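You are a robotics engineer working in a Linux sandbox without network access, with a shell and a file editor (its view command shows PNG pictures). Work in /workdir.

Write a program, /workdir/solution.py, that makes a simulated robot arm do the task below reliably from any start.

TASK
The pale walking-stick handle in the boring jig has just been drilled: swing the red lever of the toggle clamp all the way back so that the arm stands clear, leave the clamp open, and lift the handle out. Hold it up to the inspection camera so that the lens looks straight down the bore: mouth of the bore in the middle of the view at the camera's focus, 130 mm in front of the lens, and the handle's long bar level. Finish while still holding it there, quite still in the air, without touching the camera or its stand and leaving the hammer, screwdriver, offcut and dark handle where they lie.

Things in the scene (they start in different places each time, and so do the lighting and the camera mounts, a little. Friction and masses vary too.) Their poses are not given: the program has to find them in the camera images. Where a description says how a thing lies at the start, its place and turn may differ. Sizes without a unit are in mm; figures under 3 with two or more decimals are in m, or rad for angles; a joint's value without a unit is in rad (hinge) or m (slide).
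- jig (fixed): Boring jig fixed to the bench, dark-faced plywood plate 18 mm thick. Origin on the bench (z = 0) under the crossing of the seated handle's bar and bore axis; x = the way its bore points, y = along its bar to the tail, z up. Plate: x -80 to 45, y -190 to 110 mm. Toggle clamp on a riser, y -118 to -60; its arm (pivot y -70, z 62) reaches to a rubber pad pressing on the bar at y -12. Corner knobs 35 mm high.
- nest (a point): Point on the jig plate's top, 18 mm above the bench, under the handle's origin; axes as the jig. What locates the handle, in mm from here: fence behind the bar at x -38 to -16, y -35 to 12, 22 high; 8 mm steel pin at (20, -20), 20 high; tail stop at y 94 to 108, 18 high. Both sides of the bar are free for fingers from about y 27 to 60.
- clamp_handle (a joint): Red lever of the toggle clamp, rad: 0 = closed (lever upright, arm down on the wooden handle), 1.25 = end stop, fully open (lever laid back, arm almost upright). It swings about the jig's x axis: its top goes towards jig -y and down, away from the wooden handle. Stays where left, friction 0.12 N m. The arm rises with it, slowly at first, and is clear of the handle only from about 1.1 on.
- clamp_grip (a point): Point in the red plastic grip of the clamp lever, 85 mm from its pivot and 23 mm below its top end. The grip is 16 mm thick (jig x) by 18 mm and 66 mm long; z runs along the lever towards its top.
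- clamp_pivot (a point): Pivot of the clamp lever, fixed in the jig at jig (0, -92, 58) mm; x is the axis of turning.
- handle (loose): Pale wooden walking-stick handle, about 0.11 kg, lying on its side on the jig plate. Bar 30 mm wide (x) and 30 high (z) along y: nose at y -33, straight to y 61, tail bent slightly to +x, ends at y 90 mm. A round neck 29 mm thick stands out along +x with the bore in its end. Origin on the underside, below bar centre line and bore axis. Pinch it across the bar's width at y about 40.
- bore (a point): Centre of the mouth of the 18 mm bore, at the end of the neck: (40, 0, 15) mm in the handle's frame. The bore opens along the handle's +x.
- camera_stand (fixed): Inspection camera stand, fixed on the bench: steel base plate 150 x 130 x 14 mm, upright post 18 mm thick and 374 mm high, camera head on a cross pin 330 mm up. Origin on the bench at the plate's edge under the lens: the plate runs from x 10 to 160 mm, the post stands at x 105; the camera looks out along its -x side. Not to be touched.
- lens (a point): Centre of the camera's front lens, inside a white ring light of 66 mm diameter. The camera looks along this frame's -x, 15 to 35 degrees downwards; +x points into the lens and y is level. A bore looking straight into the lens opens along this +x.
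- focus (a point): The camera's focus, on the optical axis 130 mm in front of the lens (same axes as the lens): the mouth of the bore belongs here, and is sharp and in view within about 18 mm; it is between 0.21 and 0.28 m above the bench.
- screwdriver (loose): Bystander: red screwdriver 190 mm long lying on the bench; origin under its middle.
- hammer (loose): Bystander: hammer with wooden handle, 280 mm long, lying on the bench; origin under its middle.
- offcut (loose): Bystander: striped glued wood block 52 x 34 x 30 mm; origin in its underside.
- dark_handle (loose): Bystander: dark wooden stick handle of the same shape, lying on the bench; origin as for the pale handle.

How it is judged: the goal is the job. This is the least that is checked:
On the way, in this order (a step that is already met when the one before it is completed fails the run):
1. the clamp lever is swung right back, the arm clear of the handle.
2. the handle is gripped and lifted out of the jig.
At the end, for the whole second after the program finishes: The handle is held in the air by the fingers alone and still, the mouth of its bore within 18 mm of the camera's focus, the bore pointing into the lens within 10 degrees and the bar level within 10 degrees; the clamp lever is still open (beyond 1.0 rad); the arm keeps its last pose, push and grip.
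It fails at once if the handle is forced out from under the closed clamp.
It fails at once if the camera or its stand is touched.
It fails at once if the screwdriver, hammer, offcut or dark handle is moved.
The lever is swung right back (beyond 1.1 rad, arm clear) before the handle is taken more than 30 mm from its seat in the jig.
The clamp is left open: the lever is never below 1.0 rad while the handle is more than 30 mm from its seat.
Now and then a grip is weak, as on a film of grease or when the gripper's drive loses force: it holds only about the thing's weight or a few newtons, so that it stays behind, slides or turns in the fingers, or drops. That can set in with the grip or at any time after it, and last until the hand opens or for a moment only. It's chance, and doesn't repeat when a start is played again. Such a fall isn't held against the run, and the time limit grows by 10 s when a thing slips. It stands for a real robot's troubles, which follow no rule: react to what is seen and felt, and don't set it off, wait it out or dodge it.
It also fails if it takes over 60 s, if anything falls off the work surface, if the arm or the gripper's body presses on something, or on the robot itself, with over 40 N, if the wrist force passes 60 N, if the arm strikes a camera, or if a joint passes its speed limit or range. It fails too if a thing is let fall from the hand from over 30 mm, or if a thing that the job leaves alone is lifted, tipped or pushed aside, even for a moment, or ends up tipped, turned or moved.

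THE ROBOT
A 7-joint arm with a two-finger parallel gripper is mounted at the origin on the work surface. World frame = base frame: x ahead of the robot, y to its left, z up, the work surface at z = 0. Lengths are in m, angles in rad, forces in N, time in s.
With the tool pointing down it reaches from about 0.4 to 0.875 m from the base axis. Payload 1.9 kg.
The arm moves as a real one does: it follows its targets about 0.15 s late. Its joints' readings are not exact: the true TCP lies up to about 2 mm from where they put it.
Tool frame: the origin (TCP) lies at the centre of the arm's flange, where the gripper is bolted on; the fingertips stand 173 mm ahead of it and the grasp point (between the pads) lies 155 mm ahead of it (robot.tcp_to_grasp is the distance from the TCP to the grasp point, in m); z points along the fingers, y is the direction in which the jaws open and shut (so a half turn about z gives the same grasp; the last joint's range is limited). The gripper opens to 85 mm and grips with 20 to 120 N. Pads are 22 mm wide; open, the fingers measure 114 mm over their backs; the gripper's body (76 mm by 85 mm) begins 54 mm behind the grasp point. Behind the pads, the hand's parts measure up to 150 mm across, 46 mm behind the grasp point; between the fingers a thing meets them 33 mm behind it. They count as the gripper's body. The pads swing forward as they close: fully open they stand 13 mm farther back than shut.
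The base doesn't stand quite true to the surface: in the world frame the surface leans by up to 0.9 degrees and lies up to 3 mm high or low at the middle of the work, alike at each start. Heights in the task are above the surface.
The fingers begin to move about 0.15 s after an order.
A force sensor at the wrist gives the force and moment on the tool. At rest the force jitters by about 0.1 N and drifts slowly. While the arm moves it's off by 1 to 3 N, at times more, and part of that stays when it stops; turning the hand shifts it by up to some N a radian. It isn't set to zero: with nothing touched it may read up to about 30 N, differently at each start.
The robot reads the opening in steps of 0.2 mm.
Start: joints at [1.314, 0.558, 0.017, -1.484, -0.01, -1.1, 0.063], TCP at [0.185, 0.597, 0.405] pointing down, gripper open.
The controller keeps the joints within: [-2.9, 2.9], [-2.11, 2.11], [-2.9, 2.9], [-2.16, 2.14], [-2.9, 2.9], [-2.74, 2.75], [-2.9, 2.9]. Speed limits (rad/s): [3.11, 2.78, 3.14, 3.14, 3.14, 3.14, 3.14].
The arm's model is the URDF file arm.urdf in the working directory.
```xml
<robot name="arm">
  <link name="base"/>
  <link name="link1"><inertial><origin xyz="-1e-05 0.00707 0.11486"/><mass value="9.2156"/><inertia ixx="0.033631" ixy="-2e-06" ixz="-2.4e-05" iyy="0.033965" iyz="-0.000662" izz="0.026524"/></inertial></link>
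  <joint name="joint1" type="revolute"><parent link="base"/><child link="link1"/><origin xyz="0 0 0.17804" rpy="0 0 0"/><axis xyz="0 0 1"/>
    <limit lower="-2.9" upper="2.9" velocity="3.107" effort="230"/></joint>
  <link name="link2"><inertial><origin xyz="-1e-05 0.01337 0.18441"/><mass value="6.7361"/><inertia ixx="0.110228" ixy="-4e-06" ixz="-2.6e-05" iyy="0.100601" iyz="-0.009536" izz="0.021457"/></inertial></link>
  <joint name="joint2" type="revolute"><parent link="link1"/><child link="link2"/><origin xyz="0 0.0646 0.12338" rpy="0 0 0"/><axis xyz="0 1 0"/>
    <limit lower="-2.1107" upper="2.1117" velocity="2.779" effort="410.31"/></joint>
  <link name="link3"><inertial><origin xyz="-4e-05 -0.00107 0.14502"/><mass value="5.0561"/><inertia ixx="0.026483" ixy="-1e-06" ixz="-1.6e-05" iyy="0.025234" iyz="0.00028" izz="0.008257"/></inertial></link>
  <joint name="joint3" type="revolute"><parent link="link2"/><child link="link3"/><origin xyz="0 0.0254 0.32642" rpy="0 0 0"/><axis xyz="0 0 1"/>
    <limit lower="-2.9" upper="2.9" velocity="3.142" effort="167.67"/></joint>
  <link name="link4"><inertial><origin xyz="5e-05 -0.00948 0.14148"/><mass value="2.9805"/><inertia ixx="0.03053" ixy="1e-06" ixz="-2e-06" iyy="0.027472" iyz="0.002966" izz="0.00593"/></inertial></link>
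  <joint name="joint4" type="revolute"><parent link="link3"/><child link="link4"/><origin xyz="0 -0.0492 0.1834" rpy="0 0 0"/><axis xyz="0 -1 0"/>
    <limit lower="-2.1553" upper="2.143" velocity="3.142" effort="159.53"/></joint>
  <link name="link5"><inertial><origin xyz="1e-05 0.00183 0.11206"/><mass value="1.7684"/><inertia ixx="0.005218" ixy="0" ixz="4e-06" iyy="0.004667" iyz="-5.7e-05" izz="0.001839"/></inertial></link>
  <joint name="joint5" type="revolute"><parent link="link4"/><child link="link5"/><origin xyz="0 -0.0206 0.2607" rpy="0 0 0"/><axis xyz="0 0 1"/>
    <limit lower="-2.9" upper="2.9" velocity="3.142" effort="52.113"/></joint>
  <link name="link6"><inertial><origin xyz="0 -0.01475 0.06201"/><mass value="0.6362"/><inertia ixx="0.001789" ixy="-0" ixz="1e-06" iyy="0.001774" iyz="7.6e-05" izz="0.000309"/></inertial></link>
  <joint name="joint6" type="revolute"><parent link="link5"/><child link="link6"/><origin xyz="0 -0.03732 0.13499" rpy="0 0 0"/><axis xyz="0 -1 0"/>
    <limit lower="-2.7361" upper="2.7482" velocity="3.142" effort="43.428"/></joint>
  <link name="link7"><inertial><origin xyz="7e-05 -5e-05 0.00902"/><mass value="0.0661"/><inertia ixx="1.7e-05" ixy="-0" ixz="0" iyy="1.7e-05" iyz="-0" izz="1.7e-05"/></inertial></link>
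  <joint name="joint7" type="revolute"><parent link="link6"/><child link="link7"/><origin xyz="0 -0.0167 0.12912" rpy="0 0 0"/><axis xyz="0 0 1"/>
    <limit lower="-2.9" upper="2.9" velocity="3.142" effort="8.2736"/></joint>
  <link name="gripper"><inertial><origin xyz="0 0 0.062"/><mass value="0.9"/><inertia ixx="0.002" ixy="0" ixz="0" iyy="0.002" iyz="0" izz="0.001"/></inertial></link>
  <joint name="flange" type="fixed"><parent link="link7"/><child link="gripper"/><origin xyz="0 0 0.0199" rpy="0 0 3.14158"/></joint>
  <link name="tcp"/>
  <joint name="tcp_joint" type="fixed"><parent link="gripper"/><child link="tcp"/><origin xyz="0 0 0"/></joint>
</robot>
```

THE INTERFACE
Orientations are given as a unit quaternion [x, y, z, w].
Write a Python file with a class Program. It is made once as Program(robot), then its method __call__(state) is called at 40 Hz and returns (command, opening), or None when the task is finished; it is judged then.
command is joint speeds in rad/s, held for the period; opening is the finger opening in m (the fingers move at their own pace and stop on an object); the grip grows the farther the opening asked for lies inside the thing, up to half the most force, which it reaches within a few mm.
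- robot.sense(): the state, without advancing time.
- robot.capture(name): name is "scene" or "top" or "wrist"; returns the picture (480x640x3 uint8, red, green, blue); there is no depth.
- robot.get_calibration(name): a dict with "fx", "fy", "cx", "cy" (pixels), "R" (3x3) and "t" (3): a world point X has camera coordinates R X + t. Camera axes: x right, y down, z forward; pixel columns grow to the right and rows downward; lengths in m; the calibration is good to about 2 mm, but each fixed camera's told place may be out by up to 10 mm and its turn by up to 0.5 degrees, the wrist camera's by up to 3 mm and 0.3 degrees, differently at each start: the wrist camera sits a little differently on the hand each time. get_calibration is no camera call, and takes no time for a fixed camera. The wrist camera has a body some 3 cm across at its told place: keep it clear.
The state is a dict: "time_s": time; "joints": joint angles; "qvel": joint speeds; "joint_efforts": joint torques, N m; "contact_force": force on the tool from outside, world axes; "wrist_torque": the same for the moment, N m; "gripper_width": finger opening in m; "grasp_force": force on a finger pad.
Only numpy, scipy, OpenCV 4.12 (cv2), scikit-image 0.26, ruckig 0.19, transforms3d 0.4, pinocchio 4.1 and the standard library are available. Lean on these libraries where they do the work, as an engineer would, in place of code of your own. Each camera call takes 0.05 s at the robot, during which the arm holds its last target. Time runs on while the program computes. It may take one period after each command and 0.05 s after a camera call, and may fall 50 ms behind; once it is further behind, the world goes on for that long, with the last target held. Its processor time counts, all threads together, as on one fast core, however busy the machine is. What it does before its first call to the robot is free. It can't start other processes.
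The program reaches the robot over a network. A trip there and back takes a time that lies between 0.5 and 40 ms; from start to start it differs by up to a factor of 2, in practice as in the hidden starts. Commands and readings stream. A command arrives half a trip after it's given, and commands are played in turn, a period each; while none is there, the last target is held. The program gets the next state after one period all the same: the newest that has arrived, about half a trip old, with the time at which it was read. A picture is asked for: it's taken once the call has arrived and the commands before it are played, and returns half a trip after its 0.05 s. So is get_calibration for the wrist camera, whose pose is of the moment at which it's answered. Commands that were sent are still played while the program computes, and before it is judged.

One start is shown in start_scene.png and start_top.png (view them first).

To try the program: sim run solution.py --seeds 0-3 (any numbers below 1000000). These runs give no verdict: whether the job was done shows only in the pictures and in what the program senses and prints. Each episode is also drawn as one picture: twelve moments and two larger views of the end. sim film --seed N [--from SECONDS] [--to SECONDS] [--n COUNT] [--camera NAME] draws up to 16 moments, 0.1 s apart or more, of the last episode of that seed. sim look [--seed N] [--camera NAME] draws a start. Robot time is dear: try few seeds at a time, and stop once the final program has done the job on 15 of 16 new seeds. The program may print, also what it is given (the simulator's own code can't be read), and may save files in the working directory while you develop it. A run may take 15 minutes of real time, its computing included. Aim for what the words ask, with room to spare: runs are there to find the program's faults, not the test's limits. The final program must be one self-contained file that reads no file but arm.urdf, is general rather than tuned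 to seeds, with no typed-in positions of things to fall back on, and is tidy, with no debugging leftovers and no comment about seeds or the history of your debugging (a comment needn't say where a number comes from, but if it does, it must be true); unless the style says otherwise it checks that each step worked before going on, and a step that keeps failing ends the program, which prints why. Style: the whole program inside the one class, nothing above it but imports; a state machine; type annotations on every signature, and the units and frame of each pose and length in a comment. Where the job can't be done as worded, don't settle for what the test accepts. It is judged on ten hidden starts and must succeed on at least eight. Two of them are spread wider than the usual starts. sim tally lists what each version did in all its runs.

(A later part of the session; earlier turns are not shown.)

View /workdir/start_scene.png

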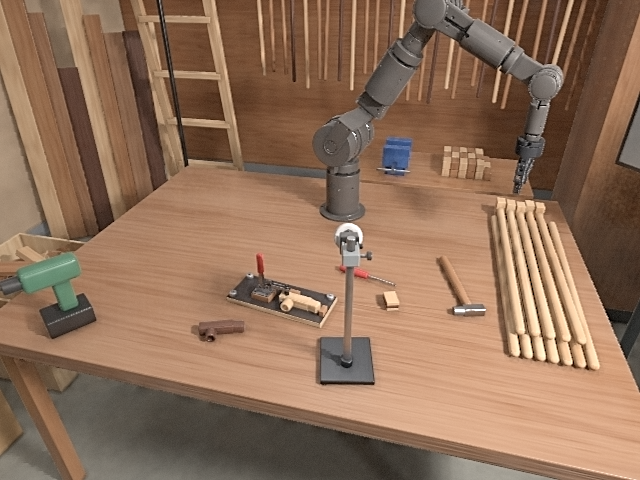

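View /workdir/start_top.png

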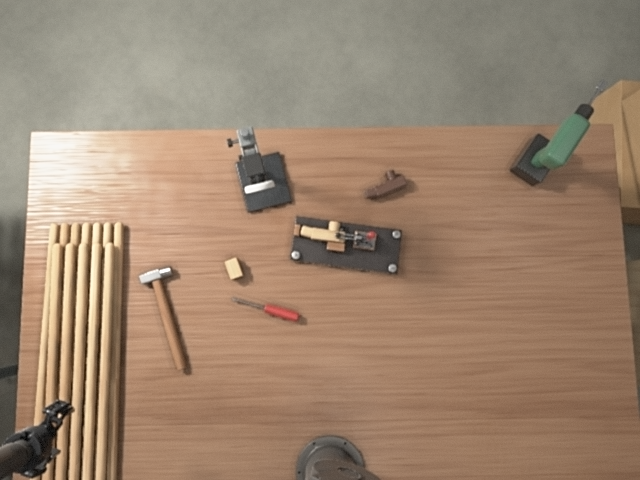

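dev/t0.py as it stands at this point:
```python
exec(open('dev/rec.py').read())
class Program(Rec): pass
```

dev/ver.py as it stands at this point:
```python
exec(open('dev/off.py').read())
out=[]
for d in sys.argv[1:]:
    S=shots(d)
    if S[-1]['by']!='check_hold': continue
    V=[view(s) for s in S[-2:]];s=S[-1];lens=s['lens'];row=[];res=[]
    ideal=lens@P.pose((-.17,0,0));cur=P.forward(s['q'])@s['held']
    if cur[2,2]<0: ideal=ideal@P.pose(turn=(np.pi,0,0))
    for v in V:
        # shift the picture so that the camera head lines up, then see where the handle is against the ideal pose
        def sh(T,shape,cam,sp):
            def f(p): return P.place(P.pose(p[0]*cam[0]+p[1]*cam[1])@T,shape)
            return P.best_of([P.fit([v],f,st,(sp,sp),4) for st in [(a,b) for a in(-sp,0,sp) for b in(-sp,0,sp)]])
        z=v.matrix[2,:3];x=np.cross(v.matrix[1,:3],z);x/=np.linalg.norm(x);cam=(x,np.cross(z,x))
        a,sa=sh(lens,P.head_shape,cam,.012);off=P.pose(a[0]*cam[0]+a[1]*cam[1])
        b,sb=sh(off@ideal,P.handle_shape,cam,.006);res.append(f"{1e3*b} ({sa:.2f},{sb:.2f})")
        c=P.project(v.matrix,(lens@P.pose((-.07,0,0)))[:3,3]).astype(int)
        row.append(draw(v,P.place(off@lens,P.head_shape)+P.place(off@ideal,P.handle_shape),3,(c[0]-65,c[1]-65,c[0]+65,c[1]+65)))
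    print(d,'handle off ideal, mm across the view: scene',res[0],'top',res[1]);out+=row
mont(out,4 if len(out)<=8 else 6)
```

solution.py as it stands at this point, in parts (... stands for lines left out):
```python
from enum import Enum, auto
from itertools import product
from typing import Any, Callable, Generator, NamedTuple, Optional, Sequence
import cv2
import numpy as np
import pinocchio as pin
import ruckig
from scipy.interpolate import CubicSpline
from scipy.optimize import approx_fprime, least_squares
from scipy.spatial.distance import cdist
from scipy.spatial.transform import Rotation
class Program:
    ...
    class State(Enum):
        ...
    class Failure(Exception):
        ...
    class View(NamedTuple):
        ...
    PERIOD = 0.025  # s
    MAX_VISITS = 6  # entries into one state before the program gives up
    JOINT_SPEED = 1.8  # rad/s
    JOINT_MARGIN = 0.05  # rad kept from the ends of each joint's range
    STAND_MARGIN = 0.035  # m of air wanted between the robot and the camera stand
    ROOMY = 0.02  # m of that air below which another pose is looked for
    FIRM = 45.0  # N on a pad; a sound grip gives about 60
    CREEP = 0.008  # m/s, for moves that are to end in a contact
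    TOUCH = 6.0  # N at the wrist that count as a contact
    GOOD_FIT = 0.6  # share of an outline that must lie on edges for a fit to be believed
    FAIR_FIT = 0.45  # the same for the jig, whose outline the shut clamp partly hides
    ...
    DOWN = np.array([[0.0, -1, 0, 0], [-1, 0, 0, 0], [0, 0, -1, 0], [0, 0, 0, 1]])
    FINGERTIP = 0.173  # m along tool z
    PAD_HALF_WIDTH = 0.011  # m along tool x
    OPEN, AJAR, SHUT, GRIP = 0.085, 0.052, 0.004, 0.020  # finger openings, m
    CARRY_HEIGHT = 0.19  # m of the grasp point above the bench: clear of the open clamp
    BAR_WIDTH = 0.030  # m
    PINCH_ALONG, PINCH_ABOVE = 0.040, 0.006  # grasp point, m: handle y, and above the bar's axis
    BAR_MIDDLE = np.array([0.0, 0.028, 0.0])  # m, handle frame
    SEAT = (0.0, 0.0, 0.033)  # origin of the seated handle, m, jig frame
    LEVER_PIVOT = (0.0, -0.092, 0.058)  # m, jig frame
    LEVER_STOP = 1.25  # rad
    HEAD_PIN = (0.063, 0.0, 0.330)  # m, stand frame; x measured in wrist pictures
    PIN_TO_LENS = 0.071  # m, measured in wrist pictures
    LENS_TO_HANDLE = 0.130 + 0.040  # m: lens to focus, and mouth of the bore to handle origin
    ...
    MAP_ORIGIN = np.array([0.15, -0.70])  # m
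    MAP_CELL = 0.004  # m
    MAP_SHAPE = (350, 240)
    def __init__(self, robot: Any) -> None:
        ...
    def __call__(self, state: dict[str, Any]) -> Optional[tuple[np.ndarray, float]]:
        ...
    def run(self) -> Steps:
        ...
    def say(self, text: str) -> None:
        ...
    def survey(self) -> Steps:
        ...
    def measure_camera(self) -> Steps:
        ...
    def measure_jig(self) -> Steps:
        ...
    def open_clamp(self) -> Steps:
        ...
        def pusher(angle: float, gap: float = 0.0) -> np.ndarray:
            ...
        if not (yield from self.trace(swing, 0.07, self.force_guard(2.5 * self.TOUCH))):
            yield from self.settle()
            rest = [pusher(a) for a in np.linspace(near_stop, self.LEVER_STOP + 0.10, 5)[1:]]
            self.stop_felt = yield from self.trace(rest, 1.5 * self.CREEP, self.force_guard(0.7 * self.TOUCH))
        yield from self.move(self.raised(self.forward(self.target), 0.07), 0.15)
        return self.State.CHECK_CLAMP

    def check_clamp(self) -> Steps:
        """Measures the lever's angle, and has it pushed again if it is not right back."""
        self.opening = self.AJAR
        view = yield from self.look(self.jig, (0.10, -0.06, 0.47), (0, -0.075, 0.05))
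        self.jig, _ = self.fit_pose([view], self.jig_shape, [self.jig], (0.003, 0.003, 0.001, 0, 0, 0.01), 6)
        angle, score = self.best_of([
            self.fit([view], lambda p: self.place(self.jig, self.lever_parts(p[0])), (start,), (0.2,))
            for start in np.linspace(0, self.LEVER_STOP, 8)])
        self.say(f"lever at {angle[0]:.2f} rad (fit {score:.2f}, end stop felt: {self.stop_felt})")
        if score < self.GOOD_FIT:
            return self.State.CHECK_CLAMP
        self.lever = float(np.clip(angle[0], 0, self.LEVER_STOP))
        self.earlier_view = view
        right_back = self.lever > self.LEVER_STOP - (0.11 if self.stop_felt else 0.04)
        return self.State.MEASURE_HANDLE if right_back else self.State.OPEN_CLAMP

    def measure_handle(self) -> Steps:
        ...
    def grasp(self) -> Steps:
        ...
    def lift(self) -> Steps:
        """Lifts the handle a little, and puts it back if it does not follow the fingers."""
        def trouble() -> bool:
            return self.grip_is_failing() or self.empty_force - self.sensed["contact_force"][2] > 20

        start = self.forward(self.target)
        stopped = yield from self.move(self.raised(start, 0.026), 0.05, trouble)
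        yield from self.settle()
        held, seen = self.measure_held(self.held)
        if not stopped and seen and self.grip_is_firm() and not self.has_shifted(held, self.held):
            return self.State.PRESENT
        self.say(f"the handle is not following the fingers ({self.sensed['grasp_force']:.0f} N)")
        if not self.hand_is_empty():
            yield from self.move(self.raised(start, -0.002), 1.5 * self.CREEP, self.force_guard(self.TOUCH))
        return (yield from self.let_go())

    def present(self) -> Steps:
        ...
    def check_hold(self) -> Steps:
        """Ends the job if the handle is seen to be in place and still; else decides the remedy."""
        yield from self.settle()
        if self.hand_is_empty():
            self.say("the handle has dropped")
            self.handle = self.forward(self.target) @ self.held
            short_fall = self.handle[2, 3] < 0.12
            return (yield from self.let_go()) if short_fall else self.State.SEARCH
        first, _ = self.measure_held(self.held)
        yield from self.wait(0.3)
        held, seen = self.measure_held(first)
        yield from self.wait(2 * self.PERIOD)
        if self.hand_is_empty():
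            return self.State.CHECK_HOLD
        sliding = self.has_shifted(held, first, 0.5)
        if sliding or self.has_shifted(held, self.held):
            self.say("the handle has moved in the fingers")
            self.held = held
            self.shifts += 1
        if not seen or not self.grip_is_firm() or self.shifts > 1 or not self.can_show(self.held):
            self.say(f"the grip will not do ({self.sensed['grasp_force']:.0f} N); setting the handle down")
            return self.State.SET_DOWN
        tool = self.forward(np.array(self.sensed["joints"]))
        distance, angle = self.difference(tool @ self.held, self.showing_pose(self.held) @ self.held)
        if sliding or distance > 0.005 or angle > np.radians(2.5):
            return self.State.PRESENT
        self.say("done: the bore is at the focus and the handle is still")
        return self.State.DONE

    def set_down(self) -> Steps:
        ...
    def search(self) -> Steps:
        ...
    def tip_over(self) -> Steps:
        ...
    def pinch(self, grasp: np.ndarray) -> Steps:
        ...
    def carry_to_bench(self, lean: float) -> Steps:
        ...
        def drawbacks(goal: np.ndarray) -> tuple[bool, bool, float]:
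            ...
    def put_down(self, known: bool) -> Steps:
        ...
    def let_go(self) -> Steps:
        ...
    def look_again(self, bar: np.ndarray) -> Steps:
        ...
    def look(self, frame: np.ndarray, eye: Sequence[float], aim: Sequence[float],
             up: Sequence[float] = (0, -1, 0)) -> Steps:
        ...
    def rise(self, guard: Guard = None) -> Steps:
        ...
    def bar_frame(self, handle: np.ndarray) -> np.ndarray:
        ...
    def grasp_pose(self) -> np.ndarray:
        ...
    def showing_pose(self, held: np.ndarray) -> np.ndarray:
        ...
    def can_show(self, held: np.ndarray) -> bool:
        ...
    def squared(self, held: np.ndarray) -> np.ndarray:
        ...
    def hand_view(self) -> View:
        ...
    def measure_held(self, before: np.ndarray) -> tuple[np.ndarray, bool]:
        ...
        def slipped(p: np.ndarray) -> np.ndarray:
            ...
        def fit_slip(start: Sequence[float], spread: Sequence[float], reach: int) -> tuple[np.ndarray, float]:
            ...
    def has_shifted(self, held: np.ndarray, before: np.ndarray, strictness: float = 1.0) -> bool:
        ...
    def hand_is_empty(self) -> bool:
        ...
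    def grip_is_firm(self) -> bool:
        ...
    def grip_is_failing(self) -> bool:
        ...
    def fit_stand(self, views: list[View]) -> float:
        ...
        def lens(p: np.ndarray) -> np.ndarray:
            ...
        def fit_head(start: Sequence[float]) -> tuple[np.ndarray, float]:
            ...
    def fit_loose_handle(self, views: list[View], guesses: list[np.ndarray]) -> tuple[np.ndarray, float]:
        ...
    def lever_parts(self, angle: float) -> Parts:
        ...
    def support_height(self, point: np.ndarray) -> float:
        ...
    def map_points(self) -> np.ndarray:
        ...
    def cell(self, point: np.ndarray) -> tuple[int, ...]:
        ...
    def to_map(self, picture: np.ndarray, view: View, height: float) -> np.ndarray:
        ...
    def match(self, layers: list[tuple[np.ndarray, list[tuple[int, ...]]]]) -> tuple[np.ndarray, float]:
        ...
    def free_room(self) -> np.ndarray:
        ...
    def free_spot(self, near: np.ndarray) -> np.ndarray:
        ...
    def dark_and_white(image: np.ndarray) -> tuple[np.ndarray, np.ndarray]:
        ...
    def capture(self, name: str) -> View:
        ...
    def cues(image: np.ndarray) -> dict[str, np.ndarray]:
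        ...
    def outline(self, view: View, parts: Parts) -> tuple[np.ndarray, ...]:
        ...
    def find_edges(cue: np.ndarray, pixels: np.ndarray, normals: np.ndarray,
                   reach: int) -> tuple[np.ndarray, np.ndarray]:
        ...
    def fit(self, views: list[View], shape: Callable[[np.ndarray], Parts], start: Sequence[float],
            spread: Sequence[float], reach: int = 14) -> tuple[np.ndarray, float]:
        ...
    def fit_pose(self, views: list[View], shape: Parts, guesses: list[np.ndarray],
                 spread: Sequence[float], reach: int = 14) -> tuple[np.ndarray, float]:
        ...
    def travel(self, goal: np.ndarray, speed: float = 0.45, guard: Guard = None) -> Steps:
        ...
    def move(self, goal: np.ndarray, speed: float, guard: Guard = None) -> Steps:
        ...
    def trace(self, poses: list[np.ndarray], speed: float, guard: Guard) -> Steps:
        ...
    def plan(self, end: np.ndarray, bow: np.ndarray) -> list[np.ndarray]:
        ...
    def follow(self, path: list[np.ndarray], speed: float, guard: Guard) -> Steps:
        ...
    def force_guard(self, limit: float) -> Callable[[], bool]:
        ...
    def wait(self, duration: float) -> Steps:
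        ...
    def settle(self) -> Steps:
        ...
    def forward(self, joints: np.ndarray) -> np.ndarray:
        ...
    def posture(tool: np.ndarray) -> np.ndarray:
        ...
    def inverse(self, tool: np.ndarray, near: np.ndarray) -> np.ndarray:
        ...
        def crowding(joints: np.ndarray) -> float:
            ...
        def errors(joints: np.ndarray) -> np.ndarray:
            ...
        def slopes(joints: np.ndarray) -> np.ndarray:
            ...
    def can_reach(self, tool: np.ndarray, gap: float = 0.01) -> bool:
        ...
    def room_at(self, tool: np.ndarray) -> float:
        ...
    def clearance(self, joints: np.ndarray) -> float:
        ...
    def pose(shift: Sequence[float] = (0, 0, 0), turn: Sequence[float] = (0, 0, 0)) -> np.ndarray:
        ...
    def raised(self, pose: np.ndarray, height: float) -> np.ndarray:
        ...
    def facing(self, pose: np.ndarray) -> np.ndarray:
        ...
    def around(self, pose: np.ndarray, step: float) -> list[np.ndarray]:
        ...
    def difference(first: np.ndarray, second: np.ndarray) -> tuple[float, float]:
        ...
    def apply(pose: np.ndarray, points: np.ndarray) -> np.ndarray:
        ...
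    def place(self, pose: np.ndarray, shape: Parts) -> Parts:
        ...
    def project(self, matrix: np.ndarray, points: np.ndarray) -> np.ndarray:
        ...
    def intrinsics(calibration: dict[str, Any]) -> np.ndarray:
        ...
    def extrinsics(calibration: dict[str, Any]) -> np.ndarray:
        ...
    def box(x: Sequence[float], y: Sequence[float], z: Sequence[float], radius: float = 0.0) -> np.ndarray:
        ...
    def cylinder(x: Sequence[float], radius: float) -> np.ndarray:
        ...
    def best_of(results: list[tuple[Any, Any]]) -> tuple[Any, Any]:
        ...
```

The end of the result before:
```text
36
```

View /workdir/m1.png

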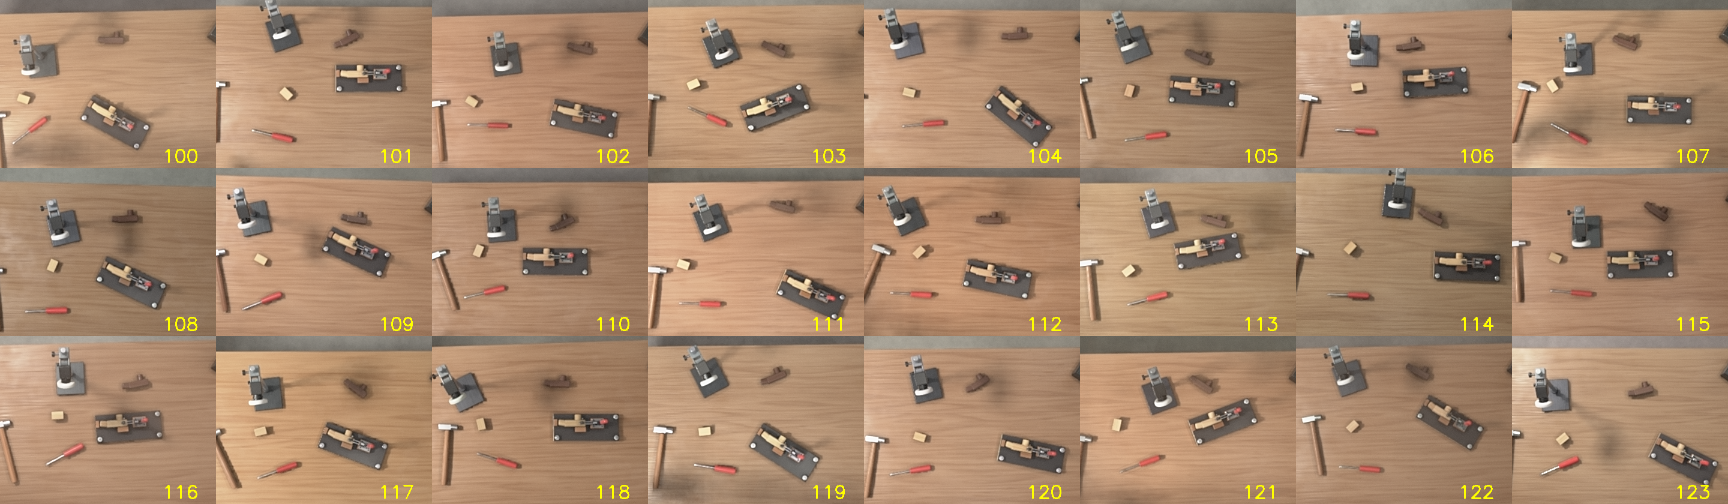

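```bash
cd /workdir; cat > dev/t3.py <<'E'
exec(open('dev/rec.py').read())
class Program(Rec):
    def measure_jig(s):
        if not hasattr(s,'sd'):
            s.sd=1; yield from s.side()
        return (yield from super().measure_jig())
    def side(s):
        yield from s.look(s.stand,(-.02,-.24,.38),(.03,0,.31),(0,0,1))
E
sim run dev/t3.py --seeds 113,115,121,114,100,104 | grep -v -e held -e drawn; D=$(ls -d runs/* | tail -6); python dev/ver.py $D; cat > dev/sd.py <<'E'
exec(open('dev/off.py').read())
o=[]
for d in sys.argv[1:]:
    s=[s for s in shots(d) if s['by']=='side'][0];v=view(s);L=s['lens']
    T=lambda p:L@P.pose((p[0],0,p[1]),(0,-p[2],0))
    p,sc=P.best_of([P.fit([v],lambda p:P.place(T(p),P.head_shape),np.array((0,z,a)),(.005,.005,.1),10) for a in np.arange(-.12,.13,.03) for z in(-.004,0,.004)])
    print(d,f'dip {np.degrees(np.arcsin(L[2,0])):.1f} side view says {np.degrees(p[2]):+.1f} deg; focus differs by',1e3*(np.linalg.inv(L)@T(p)@[-.13,0,0,1])[[0,2]]+[130,0],round(sc,2))
    c=P.project(v.matrix,(L@[.035,0,0,1])[:3]).astype(int);o.append(draw(v,P.place(L,P.head_shape),3,(c[0]-90,max(c[1],70)-70,c[0]+90,max(c[1],70)+70)))
mont(o,3,'m2.png')
E
python dev/sd.py $D
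```

View /workdir/m2.png

```text
seed 113: ran (31.14 s, 2.02 s of it while the program computed)
  peaks (forces smoothed over 0.04 s; joint_speed as a share of its limit): {'wrist_N': 12.42, 'joint_speed': 0.56}
  printed:
    runs/21056_437.50
      4.9 s  camera dips 21.2 deg (fit 0.73)
     11.3 s  jig at [ 0.625 -0.072  0.001] m (fit 0.80)
     19.5 s  lever at 1.27 rad (fit 1.00, end stop felt: True)
     21.1 s  handle at [ 0.627 -0.071  0.034] m (fit 0.96)
     29.7 s  done: the bore is at the focus and the handle is still
seed 115: stopped at 24.86 s: the force at the wrist passed 60 N (24.86 s, 1.72 s of it while the program computed)
  peaks (forces smoothed over 0.04 s; joint_speed as a share of its limit): {'wrist_N': 60.16, 'joint_speed': 0.56}
  printed:
    runs/21056_424.67
      5.0 s  camera dips 23.4 deg (fit 0.90)
     12.2 s  jig at [ 0.543 -0.09  -0.002] m (fit 0.91)
     20.2 s  lever at 1.24 rad (fit 1.00, end stop felt: True)
     21.6 s  handle at [ 0.542 -0.089  0.031] m (fit 0.92)
seed 121: ran (30.98 s, 2.06 s of it while the program computed)
  peaks (forces smoothed over 0.04 s; joint_speed as a share of its limit): {'wrist_N': 18.55, 'joint_speed': 0.57}
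  printed:
    runs/21056_418.65
      5.0 s  camera dips 34.6 deg (fit 0.72)
     11.2 s  jig at [ 0.616 -0.17   0.   ] m (fit 0.91)
     19.2 s  lever at 1.24 rad (fit 1.00, end stop felt: True)
     20.7 s  handle at [ 0.617 -0.17   0.034] m (fit 0.97)
     29.6 s  done: the bore is at the focus and the handle is still
seed 114: ran (31.12 s, 1.91 s of it while the program computed)
  peaks (forces smoothed over 0.04 s; joint_speed as a share of its limit): {'wrist_N': 14.79, 'joint_speed': 0.56}
  printed:
    runs/21056_417.11
      5.2 s  camera dips 25.7 deg (fit 0.90)
     11.6 s  jig at [ 0.543 -0.281 -0.   ] m (fit 0.76)
     19.7 s  lever at 1.29 rad (fit 1.00, end stop felt: True)
     21.2 s  handle at [ 0.544 -0.28   0.033] m (fit 0.99)
     29.7 s  done: the bore is at the focus and the handle is still
seed 100: ran (32.69 s, 2.04 s of it while the program computed)
  peaks (forces smoothed over 0.04 s; joint_speed as a share of its limit): {'wrist_N': 22.61, 'joint_speed': 0.56}
  printed:
    runs/21079_418.67
      5.1 s  camera dips 27.5 deg (fit 0.89)
     12.7 s  jig at [ 0.46  -0.056  0.001] m (fit 0.63)
     21.1 s  lever at 1.20 rad (fit 0.98, end stop felt: True)
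     22.6 s  handle at [ 0.461 -0.055  0.035] m (fit 0.97)
     31.3 s  done: the bore is at the focus and the handle is still
seed 104: ran (32.12 s, 1.76 s of it while the program computed)
  peaks (forces smoothed over 0.04 s; joint_speed as a share of its limit): {'wrist_N': 17.52, 'joint_speed': 0.56}
  printed:
    runs/21086_416.90
      4.9 s  camera dips 29.6 deg (fit 0.91)
     11.8 s  jig at [ 0.488 -0.242  0.001] m (fit 0.68)
     20.1 s  lever at 1.21 rad (fit 0.98, end stop felt: True)
     21.7 s  handle at [ 0.489 -0.241  0.035] m (fit 0.97)
     30.7 s  done: the bore is at the focus and the handle is still
6 run
runs/21056_417.11 handle off ideal, mm across the view: scene [-1.88 -4.26] (0.97,0.93) top [-0.86  0.  ] (0.88,0.83)
runs/21056_418.65 handle off ideal, mm across the view: scene [-5.17  9.26] (0.77,0.83) top [-2.77 -2.19] (0.78,0.76)
runs/21056_437.50 handle off ideal, mm across the view: scene [ -6.08 -11.11] (0.69,0.54) top [ 2.63 -4.06] (0.98,0.81)
runs/21079_418.67 handle off ideal, mm across the view: scene [-4.45  5.62] (0.87,0.86) top [ 0.07 -0.98] (0.86,0.76)
runs/21086_416.90 handle off ideal, mm across the view: scene [-0.69 -2.51] (0.92,0.75) top [-0.61 -1.67] (1.00,0.82)
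runs/21056_417.11 dip 25.7 side view says -0.5 deg; focus differs by [-0.03  0.41] 0.76
runs/21056_418.65 dip 34.6 side view says -0.9 deg; focus differs by [1.96 3.7 ] 0.76
runs/21056_424.67 dip 23.4 side view says +0.2 deg; focus differs by [-0.16  3.71] 0.72
runs/21056_437.50 dip 21.2 side view says -0.4 deg; focus differs by [-0.07  6.59] 0.7
runs/21079_418.67 dip 27.5 side view says +1.0 deg; focus differs by [ 0.47 -5.77] 0.73
runs/21086_416.90 dip 29.6 side view says +0.8 deg; focus differs by [-1.17 -3.95] 0.67
```

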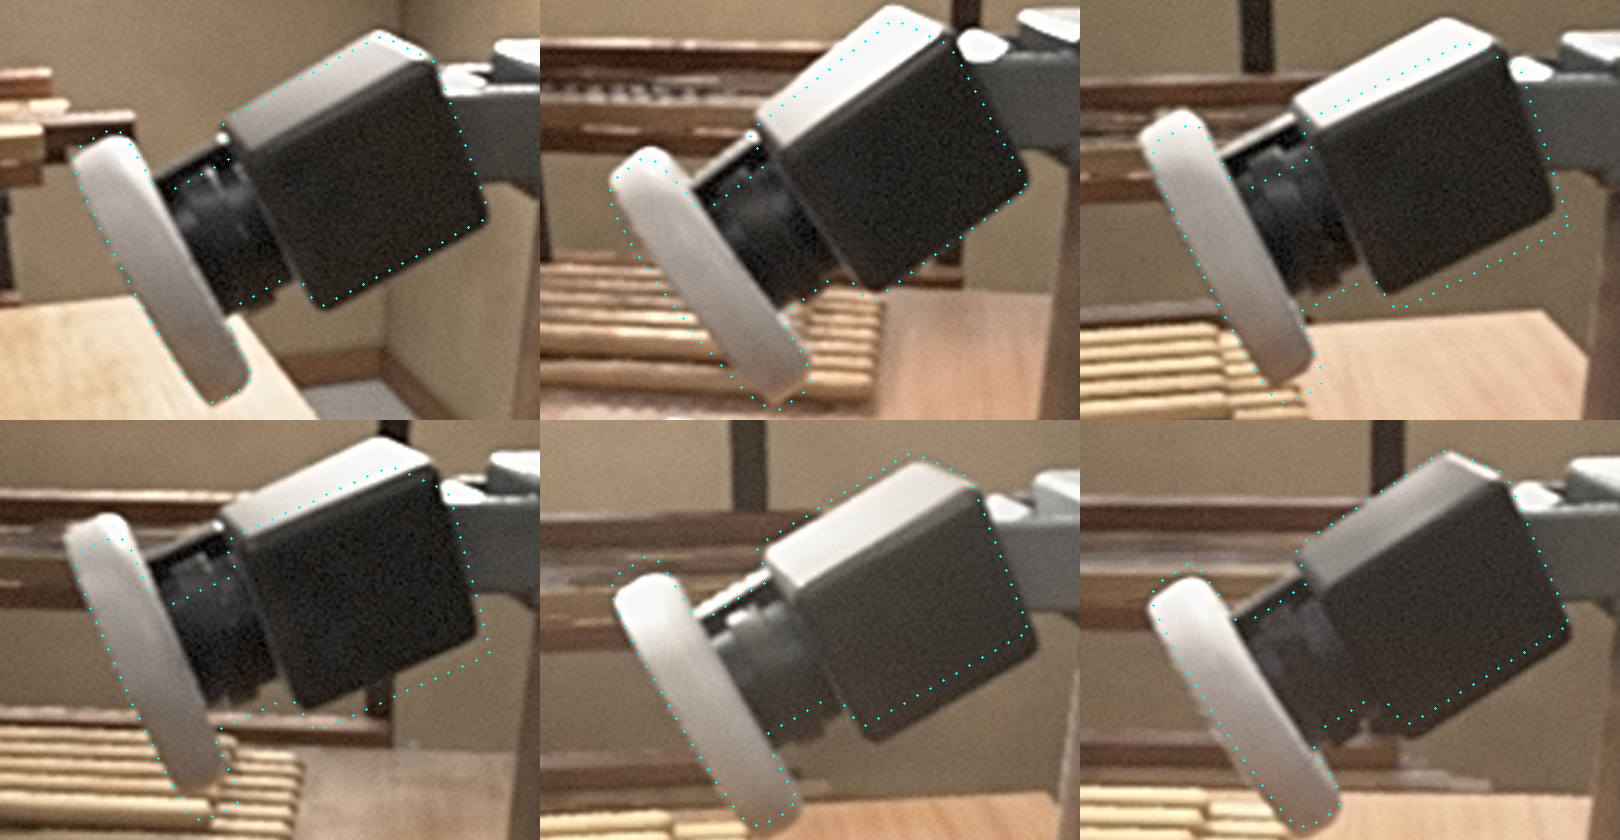

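```bash
cd /workdir; python - <<'E'
exec(open('dev/off.py').read())
d='runs/21056_424.67';L=log(d);S=shots(d)
f0=L[-90]['contact_force']
for l in L[-60::2]: print(round(l['time_s'],2),1e3*(P.forward(l['joints'])@[0,0,.173,1])[:3],1e3*(P.forward(l['qc'])@[0,0,.173,1])[2],round(l['op']*1e3,1),l['gripper_width'],round(l['grasp_force'],1),l['contact_force']-f0)
# height of the lever's end stop as felt, against the jig height as seen
for d in sorted(glob.glob('runs/*')):
    L=log(d);S=shots(d);c=[i for i,s in enumerate(S) if s['by']=='check_clamp']
    if not c: continue
    t=S[c[0]]['t'];J=np.linalg.inv(S[c[0]]['jig']);W=[l for l in L if t-5<l['time_s']<t]
    z=np.array([(P.forward(l['joints'])@[0,0,.173,1])[2] for l in W]);i=z.argmin();p=J@P.forward(W[i]['joints'])@[0,0,.173,1]
    g=[s for s in S if s['by']=='grasp']
    print(d,'jig z %.1f'%(1e3*S[c[0]]['jig'][2,3]),'stop z %.1f y %.1f'%(1e3*z[i]-94.9,1e3*p[1]),'handle z %.1f'%(1e3*g[0]['handle'][2,3]-33) if g else '')
E
```

```text
23.36 [541.94 -49.    44.28] 37.6990444178551 52.0 0.051959 0.0 [-0.77 -0.95  1.4 ]
23.41 [542.23 -48.81  42.89] 35.65863666056682 52.0 0.051959 0.0 [-0.78 -1.86  1.97]
23.46 [542.53 -48.95  41.43] 33.60138076408442 52.0 0.051959 0.0 [-1.17 -1.78  1.41]
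23.51 [542.67 -49.24  39.72] 31.57102289530081 52.0 0.051959 0.0 [-1.78 -0.74  1.54]
23.56 [542.67 -49.51  37.78] 29.572132405214475 52.0 0.051959 0.0 [-2.29 -1.08  1.74]
23.61 [542.61 -49.68  35.71] 27.593925302748012 52.0 0.051959 0.0 [-1.29 -0.49  1.56]
23.66 [542.55 -49.71  33.61] 25.61990661142349 52.0 0.051959 0.0 [-0.57 -1.3   1.52]
23.71 [542.54 -49.63  31.5 ] 23.633698973268142 52.0 0.051959 0.0 [-1.52 -1.25  1.33]
23.76 [542.54 -49.45  29.4 ] 21.63964924836101 52.0 0.051959 0.0 [-1.26 -1.61  0.85]
23.81 [542.54 -49.27  27.3 ] 19.961636612090466 52.0 0.051959 0.0 [-1.09 -1.9   2.12]
23.86 [542.54 -49.07  25.23] 19.046459063248562 52.0 0.051959 0.0 [-2.42 -2.38  1.93]
23.91 [542.89 -48.2   23.29] 18.83255273152262 52.0 0.051959 0.0 [-2.25 -1.63  2.2 ]
23.96 [543.27 -48.1   21.63] 18.83053253851888 52.0 0.051959 0.0 [-1.39 -2.11  1.59]
24.01 [542.98 -49.11  20.37] 18.83053253851888 52.0 0.051959 0.0 [-0.7  -1.86  1.85]
24.06 [542.55 -50.33  19.65] 18.83053253851888 52.0 0.051959 0.0 [-1.02 -1.65  2.01]
24.11 [542.35 -51.04  19.41] 18.83053253851888 52.0 0.051959 0.0 [-0.92 -1.39  1.44]
24.16 [542.28 -51.01  19.38] 18.83053253851888 52.0 0.051959 0.0 [-0.74 -1.03  2.03]
24.21 [542.08 -50.45  19.31] 18.83053253851888 52.0 0.051959 0.0 [-0.9  -1.06  1.36]
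24.26 [541.99 -50.01  19.27] 18.83053253851888 52.0 0.051959 0.0 [-0.95 -1.11  1.28]
24.31 [541.91 -49.69  19.24] 18.83053253851888 52.0 0.051959 0.0 [-0.5  -1.32  1.28]
24.36 [541.83 -49.49  19.22] 18.83053253851888 52.0 0.051959 0.0 [-0.79 -1.45  1.68]
24.41 [541.75 -49.37  19.21] 18.83053253851888 52.0 0.051959 0.0 [-0.68 -1.54  1.56]
24.46 [541.69 -49.29  19.19] 18.83053253851888 31.0 0.051959 0.0 [-0.81 -1.48  1.58]
24.51 [541.63 -49.23  19.18] 18.83053253851888 31.0 0.051959 0.0 [-0.91 -1.38  1.57]
24.56 [541.6  -49.19  19.18] 18.83053253851888 31.0 0.051959 0.0 [-0.91 -1.53  1.59]
24.61 [541.57 -49.16  19.17] 18.83053253851888 31.0 0.049506 0.0 [-0.94 -1.31  1.45]
24.66 [541.54 -49.15  19.16] 18.83053253851888 31.0 0.04237 0.0 [-0.93 -1.51  1.33]
24.71 [541.18 -49.19  19.16] 18.83053253851888 31.0 0.035011 13.3 [-19.23   1.42  27.98]
24.76 [539.77 -49.28  19.37] 18.87543710338563 31.0 0.031666 30.5 [-19.18   5.43  61.45]
24.81 [539.71 -49.26  19.37] 19.20271857052411 31.0 0.031666 28.2 [-22.34   2.1   58.19]
runs/20036_408.98 jig z 1.4 stop z 0.4 y -165.1 handle z 2.2
runs/20036_431.76 jig z 0.6 stop z 2.2 y -163.5 handle z 1.3
runs/20037_414.07 jig z 2.6 stop z 1.7 y -165.0 handle z 3.8
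runs/20037_415.39 jig z -0.4 stop z 0.1 y -164.2 handle z 0.8
runs/20110_433.10 jig z 0.9 stop z 0.4 y -164.4 handle z 1.3
runs/20150_416.26 jig z 0.8 stop z 1.7 y -164.3 handle z 1.8
runs/20204_426.13 jig z -0.6 stop z 1.2 y -163.4 handle z -0.4
runs/20336_416.26 jig z 0.7 stop z 1.6 y -164.2 handle z 1.4
runs/20456_416.26 jig z 0.6 stop z 1.6 y -164.2 handle z 1.4
runs/20508_416.26 jig z 0.7 stop z 1.6 y -164.2 handle z 1.4
runs/20509_422.94 jig z -0.2 stop z 1.9 y -163.3 handle z 0.4
runs/20559_421.67 jig z -0.3 stop z 0.6 y -164.2 handle z -0.2
runs/20640_416.26 jig z 0.7 stop z 1.6 y -164.2 handle z 1.4
runs/20691_421.67 jig z -0.3 stop z 0.6 y -164.2 handle z -0.3
runs/20783_435.86 jig z -0.6 stop z 0.8 y -163.5 handle z 0.5
runs/20811_431.72 jig z 1.2 stop z 1.1 y -164.6 handle z 1.9
runs/21056_417.11 jig z -0.0 stop z 1.3 y -164.0 handle z 0.1
runs/21056_418.65 jig z 0.4 stop z 1.2 y -164.2 handle z 1.0
runs/21056_424.67 jig z -1.7 stop z 1.8 y -162.7 
runs/21056_437.50 jig z 0.9 stop z 1.5 y -164.2 handle z 0.8
runs/21079_418.67 jig z 1.1 stop z 1.5 y -163.6 handle z 1.5
runs/21086_416.90 jig z 1.0 stop z 2.0 y -163.4 handle z 1.8
```

```bash
cd /workdir; cat > dev/pad.py <<'E'
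exec(open('dev/off.py').read())
o=[];rows=[];seen=set()
for d in sorted(glob.glob('runs/2*')):
    if d[-6:] in seen: continue
    seen.add(d[-6:]);L=log(d);S=shots(d);c=[i for i,s in enumerate(S) if s['by']=='check_clamp']
    t=S[c[0]]['t'];z=min((P.forward(l['joints'])@[0,0,.173,1])[2] for l in L if t-5<l['time_s']<t)
    dz=1e3*S[c[0]]['jig'][2,3]-(1e3*z-94.9);h=[s for s in S if s['by']=='measure_held'];hy=1e3*h[0]['held'][1,3] if h else np.nan
    K=np.array([[352.442,0,319.06,0],[0,352.442,237.594,0],[0,0,1,0]]);M=K@np.linalg.inv(S[2]['mount']);V=[]
    for s in S[2:5]:
        v=view(s)._replace(matrix=M,rows=P.project(M,np.array([-.011,0,.150]))[1]);V.append(v)
    def sh(p):
        return P.place(P.pose(p[:3]/1e3),[(P.box((-11,11),(k*42.7,k*(42.7+p[3])),(110,160)),'colour') for k in(-1,1)])
    R_=[P.best_of([P.fit([v],sh,np.array([a,b,0,7.]),(2,2,2,.01),6) for a in(-1.5,1.5) for b in(-1.5,1.5)]) for v in V]
    print(d,*[f'{r[0][:3]} {r[1]:.2f}' for r in R_],f'| held y {hy:.1f} dz {dz:.1f}');rows.append([*np.median([r[0][:3] for r in R_],0),hy,dz])
    if len(o)<4: o.append(draw(V[0],sh(R_[0][0]),4,(190,290,560,400)))
rows=np.array(rows);print(np.nanmean(rows,0),np.nanstd(rows,0));ok=~np.isnan(rows[:,3]);print(np.corrcoef(rows[ok].T));mont(o,1)
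E
python dev/pad.py
```

View /workdir/m1.png

```text
runs/20036_408.98 [-0.7  -0.29 -1.35] 0.89 [-0.54 -0.25 -0.5 ] 0.80 [-0.43 -0.28 -0.96] 0.89 | held y -0.2 dz 1.0
runs/20036_431.76 [ 0.02  2.04 -0.8 ] 0.81 [ 0.08  2.08 -1.08] 0.81 [ 0.08  2.07 -1.09] 0.84 | held y 1.8 dz -1.6
runs/20037_414.07 [ 0.15  1.79 -2.2 ] 0.84 [-3.47  0.18  1.8 ] 0.85 [ 0.14  1.84 -2.07] 0.82 | held y 1.4 dz 0.9
runs/20037_415.39 [ 0.1   0.02 -1.26] 0.89 [ 0.24  0.04 -1.  ] 0.77 [ 0.32  0.03 -1.08] 0.84 | held y 0.5 dz -0.5
runs/20110_433.10 [-1.2  -1.04 -1.03] 0.97 [-0.99 -1.3  -1.28] 0.90 [-0.9  -1.26 -0.82] 0.84 | held y -0.7 dz 0.5
runs/20150_416.26 [-2.28  1.2  -0.48] 0.88 [-2.27  1.14 -0.63] 0.92 [-2.24  1.24 -0.36] 0.85 | held y 1.0 dz -0.9
runs/20204_426.13 [0.58 1.   0.52] 0.76 [0.67 1.03 0.23] 0.77 [0.01 0.66 1.41] 0.85 | held y 1.0 dz -1.8
runs/20509_422.94 [1.98 1.51 0.53] 0.83 [2.26 1.53 0.7 ] 0.81 [1.91 1.41 0.4 ] 0.91 | held y 1.3 dz -2.1
runs/20559_421.67 [-1.52 -0.96  0.35] 0.86 [-1.55 -1.01  0.73] 0.84 [-1.65 -1.01 -0.1 ] 0.85 | held y -0.5 dz -0.9
runs/20783_435.86 [-2.07  1.48  0.48] 0.69 [-2.29  1.58 -0.09] 0.86 [-2.12  1.59  0.22] 0.82 | held y 1.0 dz -1.4
runs/20811_431.72 [ 0.65  0.96 -0.46] 0.84 [ 0.67  0.91 -1.28] 0.82 [ 0.5  0.9 -1.3] 0.82 | held y 0.9 dz 0.1
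runs/21056_417.11 [-1.12  0.83  0.45] 0.83 [-0.88  0.81  0.12] 0.81 [-1.06  0.96  0.39] 0.88 | held y 0.6 dz -1.4
runs/21056_418.65 [ 1.72  2.56 -1.56] 0.89 [ 2.08  2.6  -1.19] 0.81 [-3.29  2.04 -1.11] 0.59 | held y 2.7 dz -0.8
runs/21056_424.67 [1.08 0.72 1.51] 0.83 [1.15 0.74 1.09] 0.77 [0.89 0.53 2.  ] 0.97 | held y nan dz -3.5
runs/21056_437.50 [ 2.6   0.94 -0.33] 0.85 [ 2.59  0.88 -0.62] 0.85 [ 2.43  1.08 -0.76] 0.94 | held y 0.9 dz -0.7
runs/21079_418.67 [-1.88  0.55 -0.86] 0.86 [-1.93  0.52 -0.75] 0.83 [-1.83  0.4  -1.07] 0.85 | held y 0.5 dz -0.4
runs/21086_416.90 [-1.35 -0.01 -1.06] 0.81 [-1.38 -0.02 -1.13] 0.80 [-1.56 -0.05 -1.36] 0.94 | held y 0.1 dz -1.0
[-0.16  0.77 -0.49  0.76 -0.84] [1.44 1.   0.89 0.82 1.08]
[[ 1.    0.4  -0.1   0.51 -0.11]
 [ 0.4   1.   -0.08  0.97 -0.37]
 [-0.1  -0.08  1.   -0.14 -0.72]
 [ 0.51  0.97 -0.14  1.   -0.36]
 [-0.11 -0.37 -0.72 -0.36  1.  ]]
```

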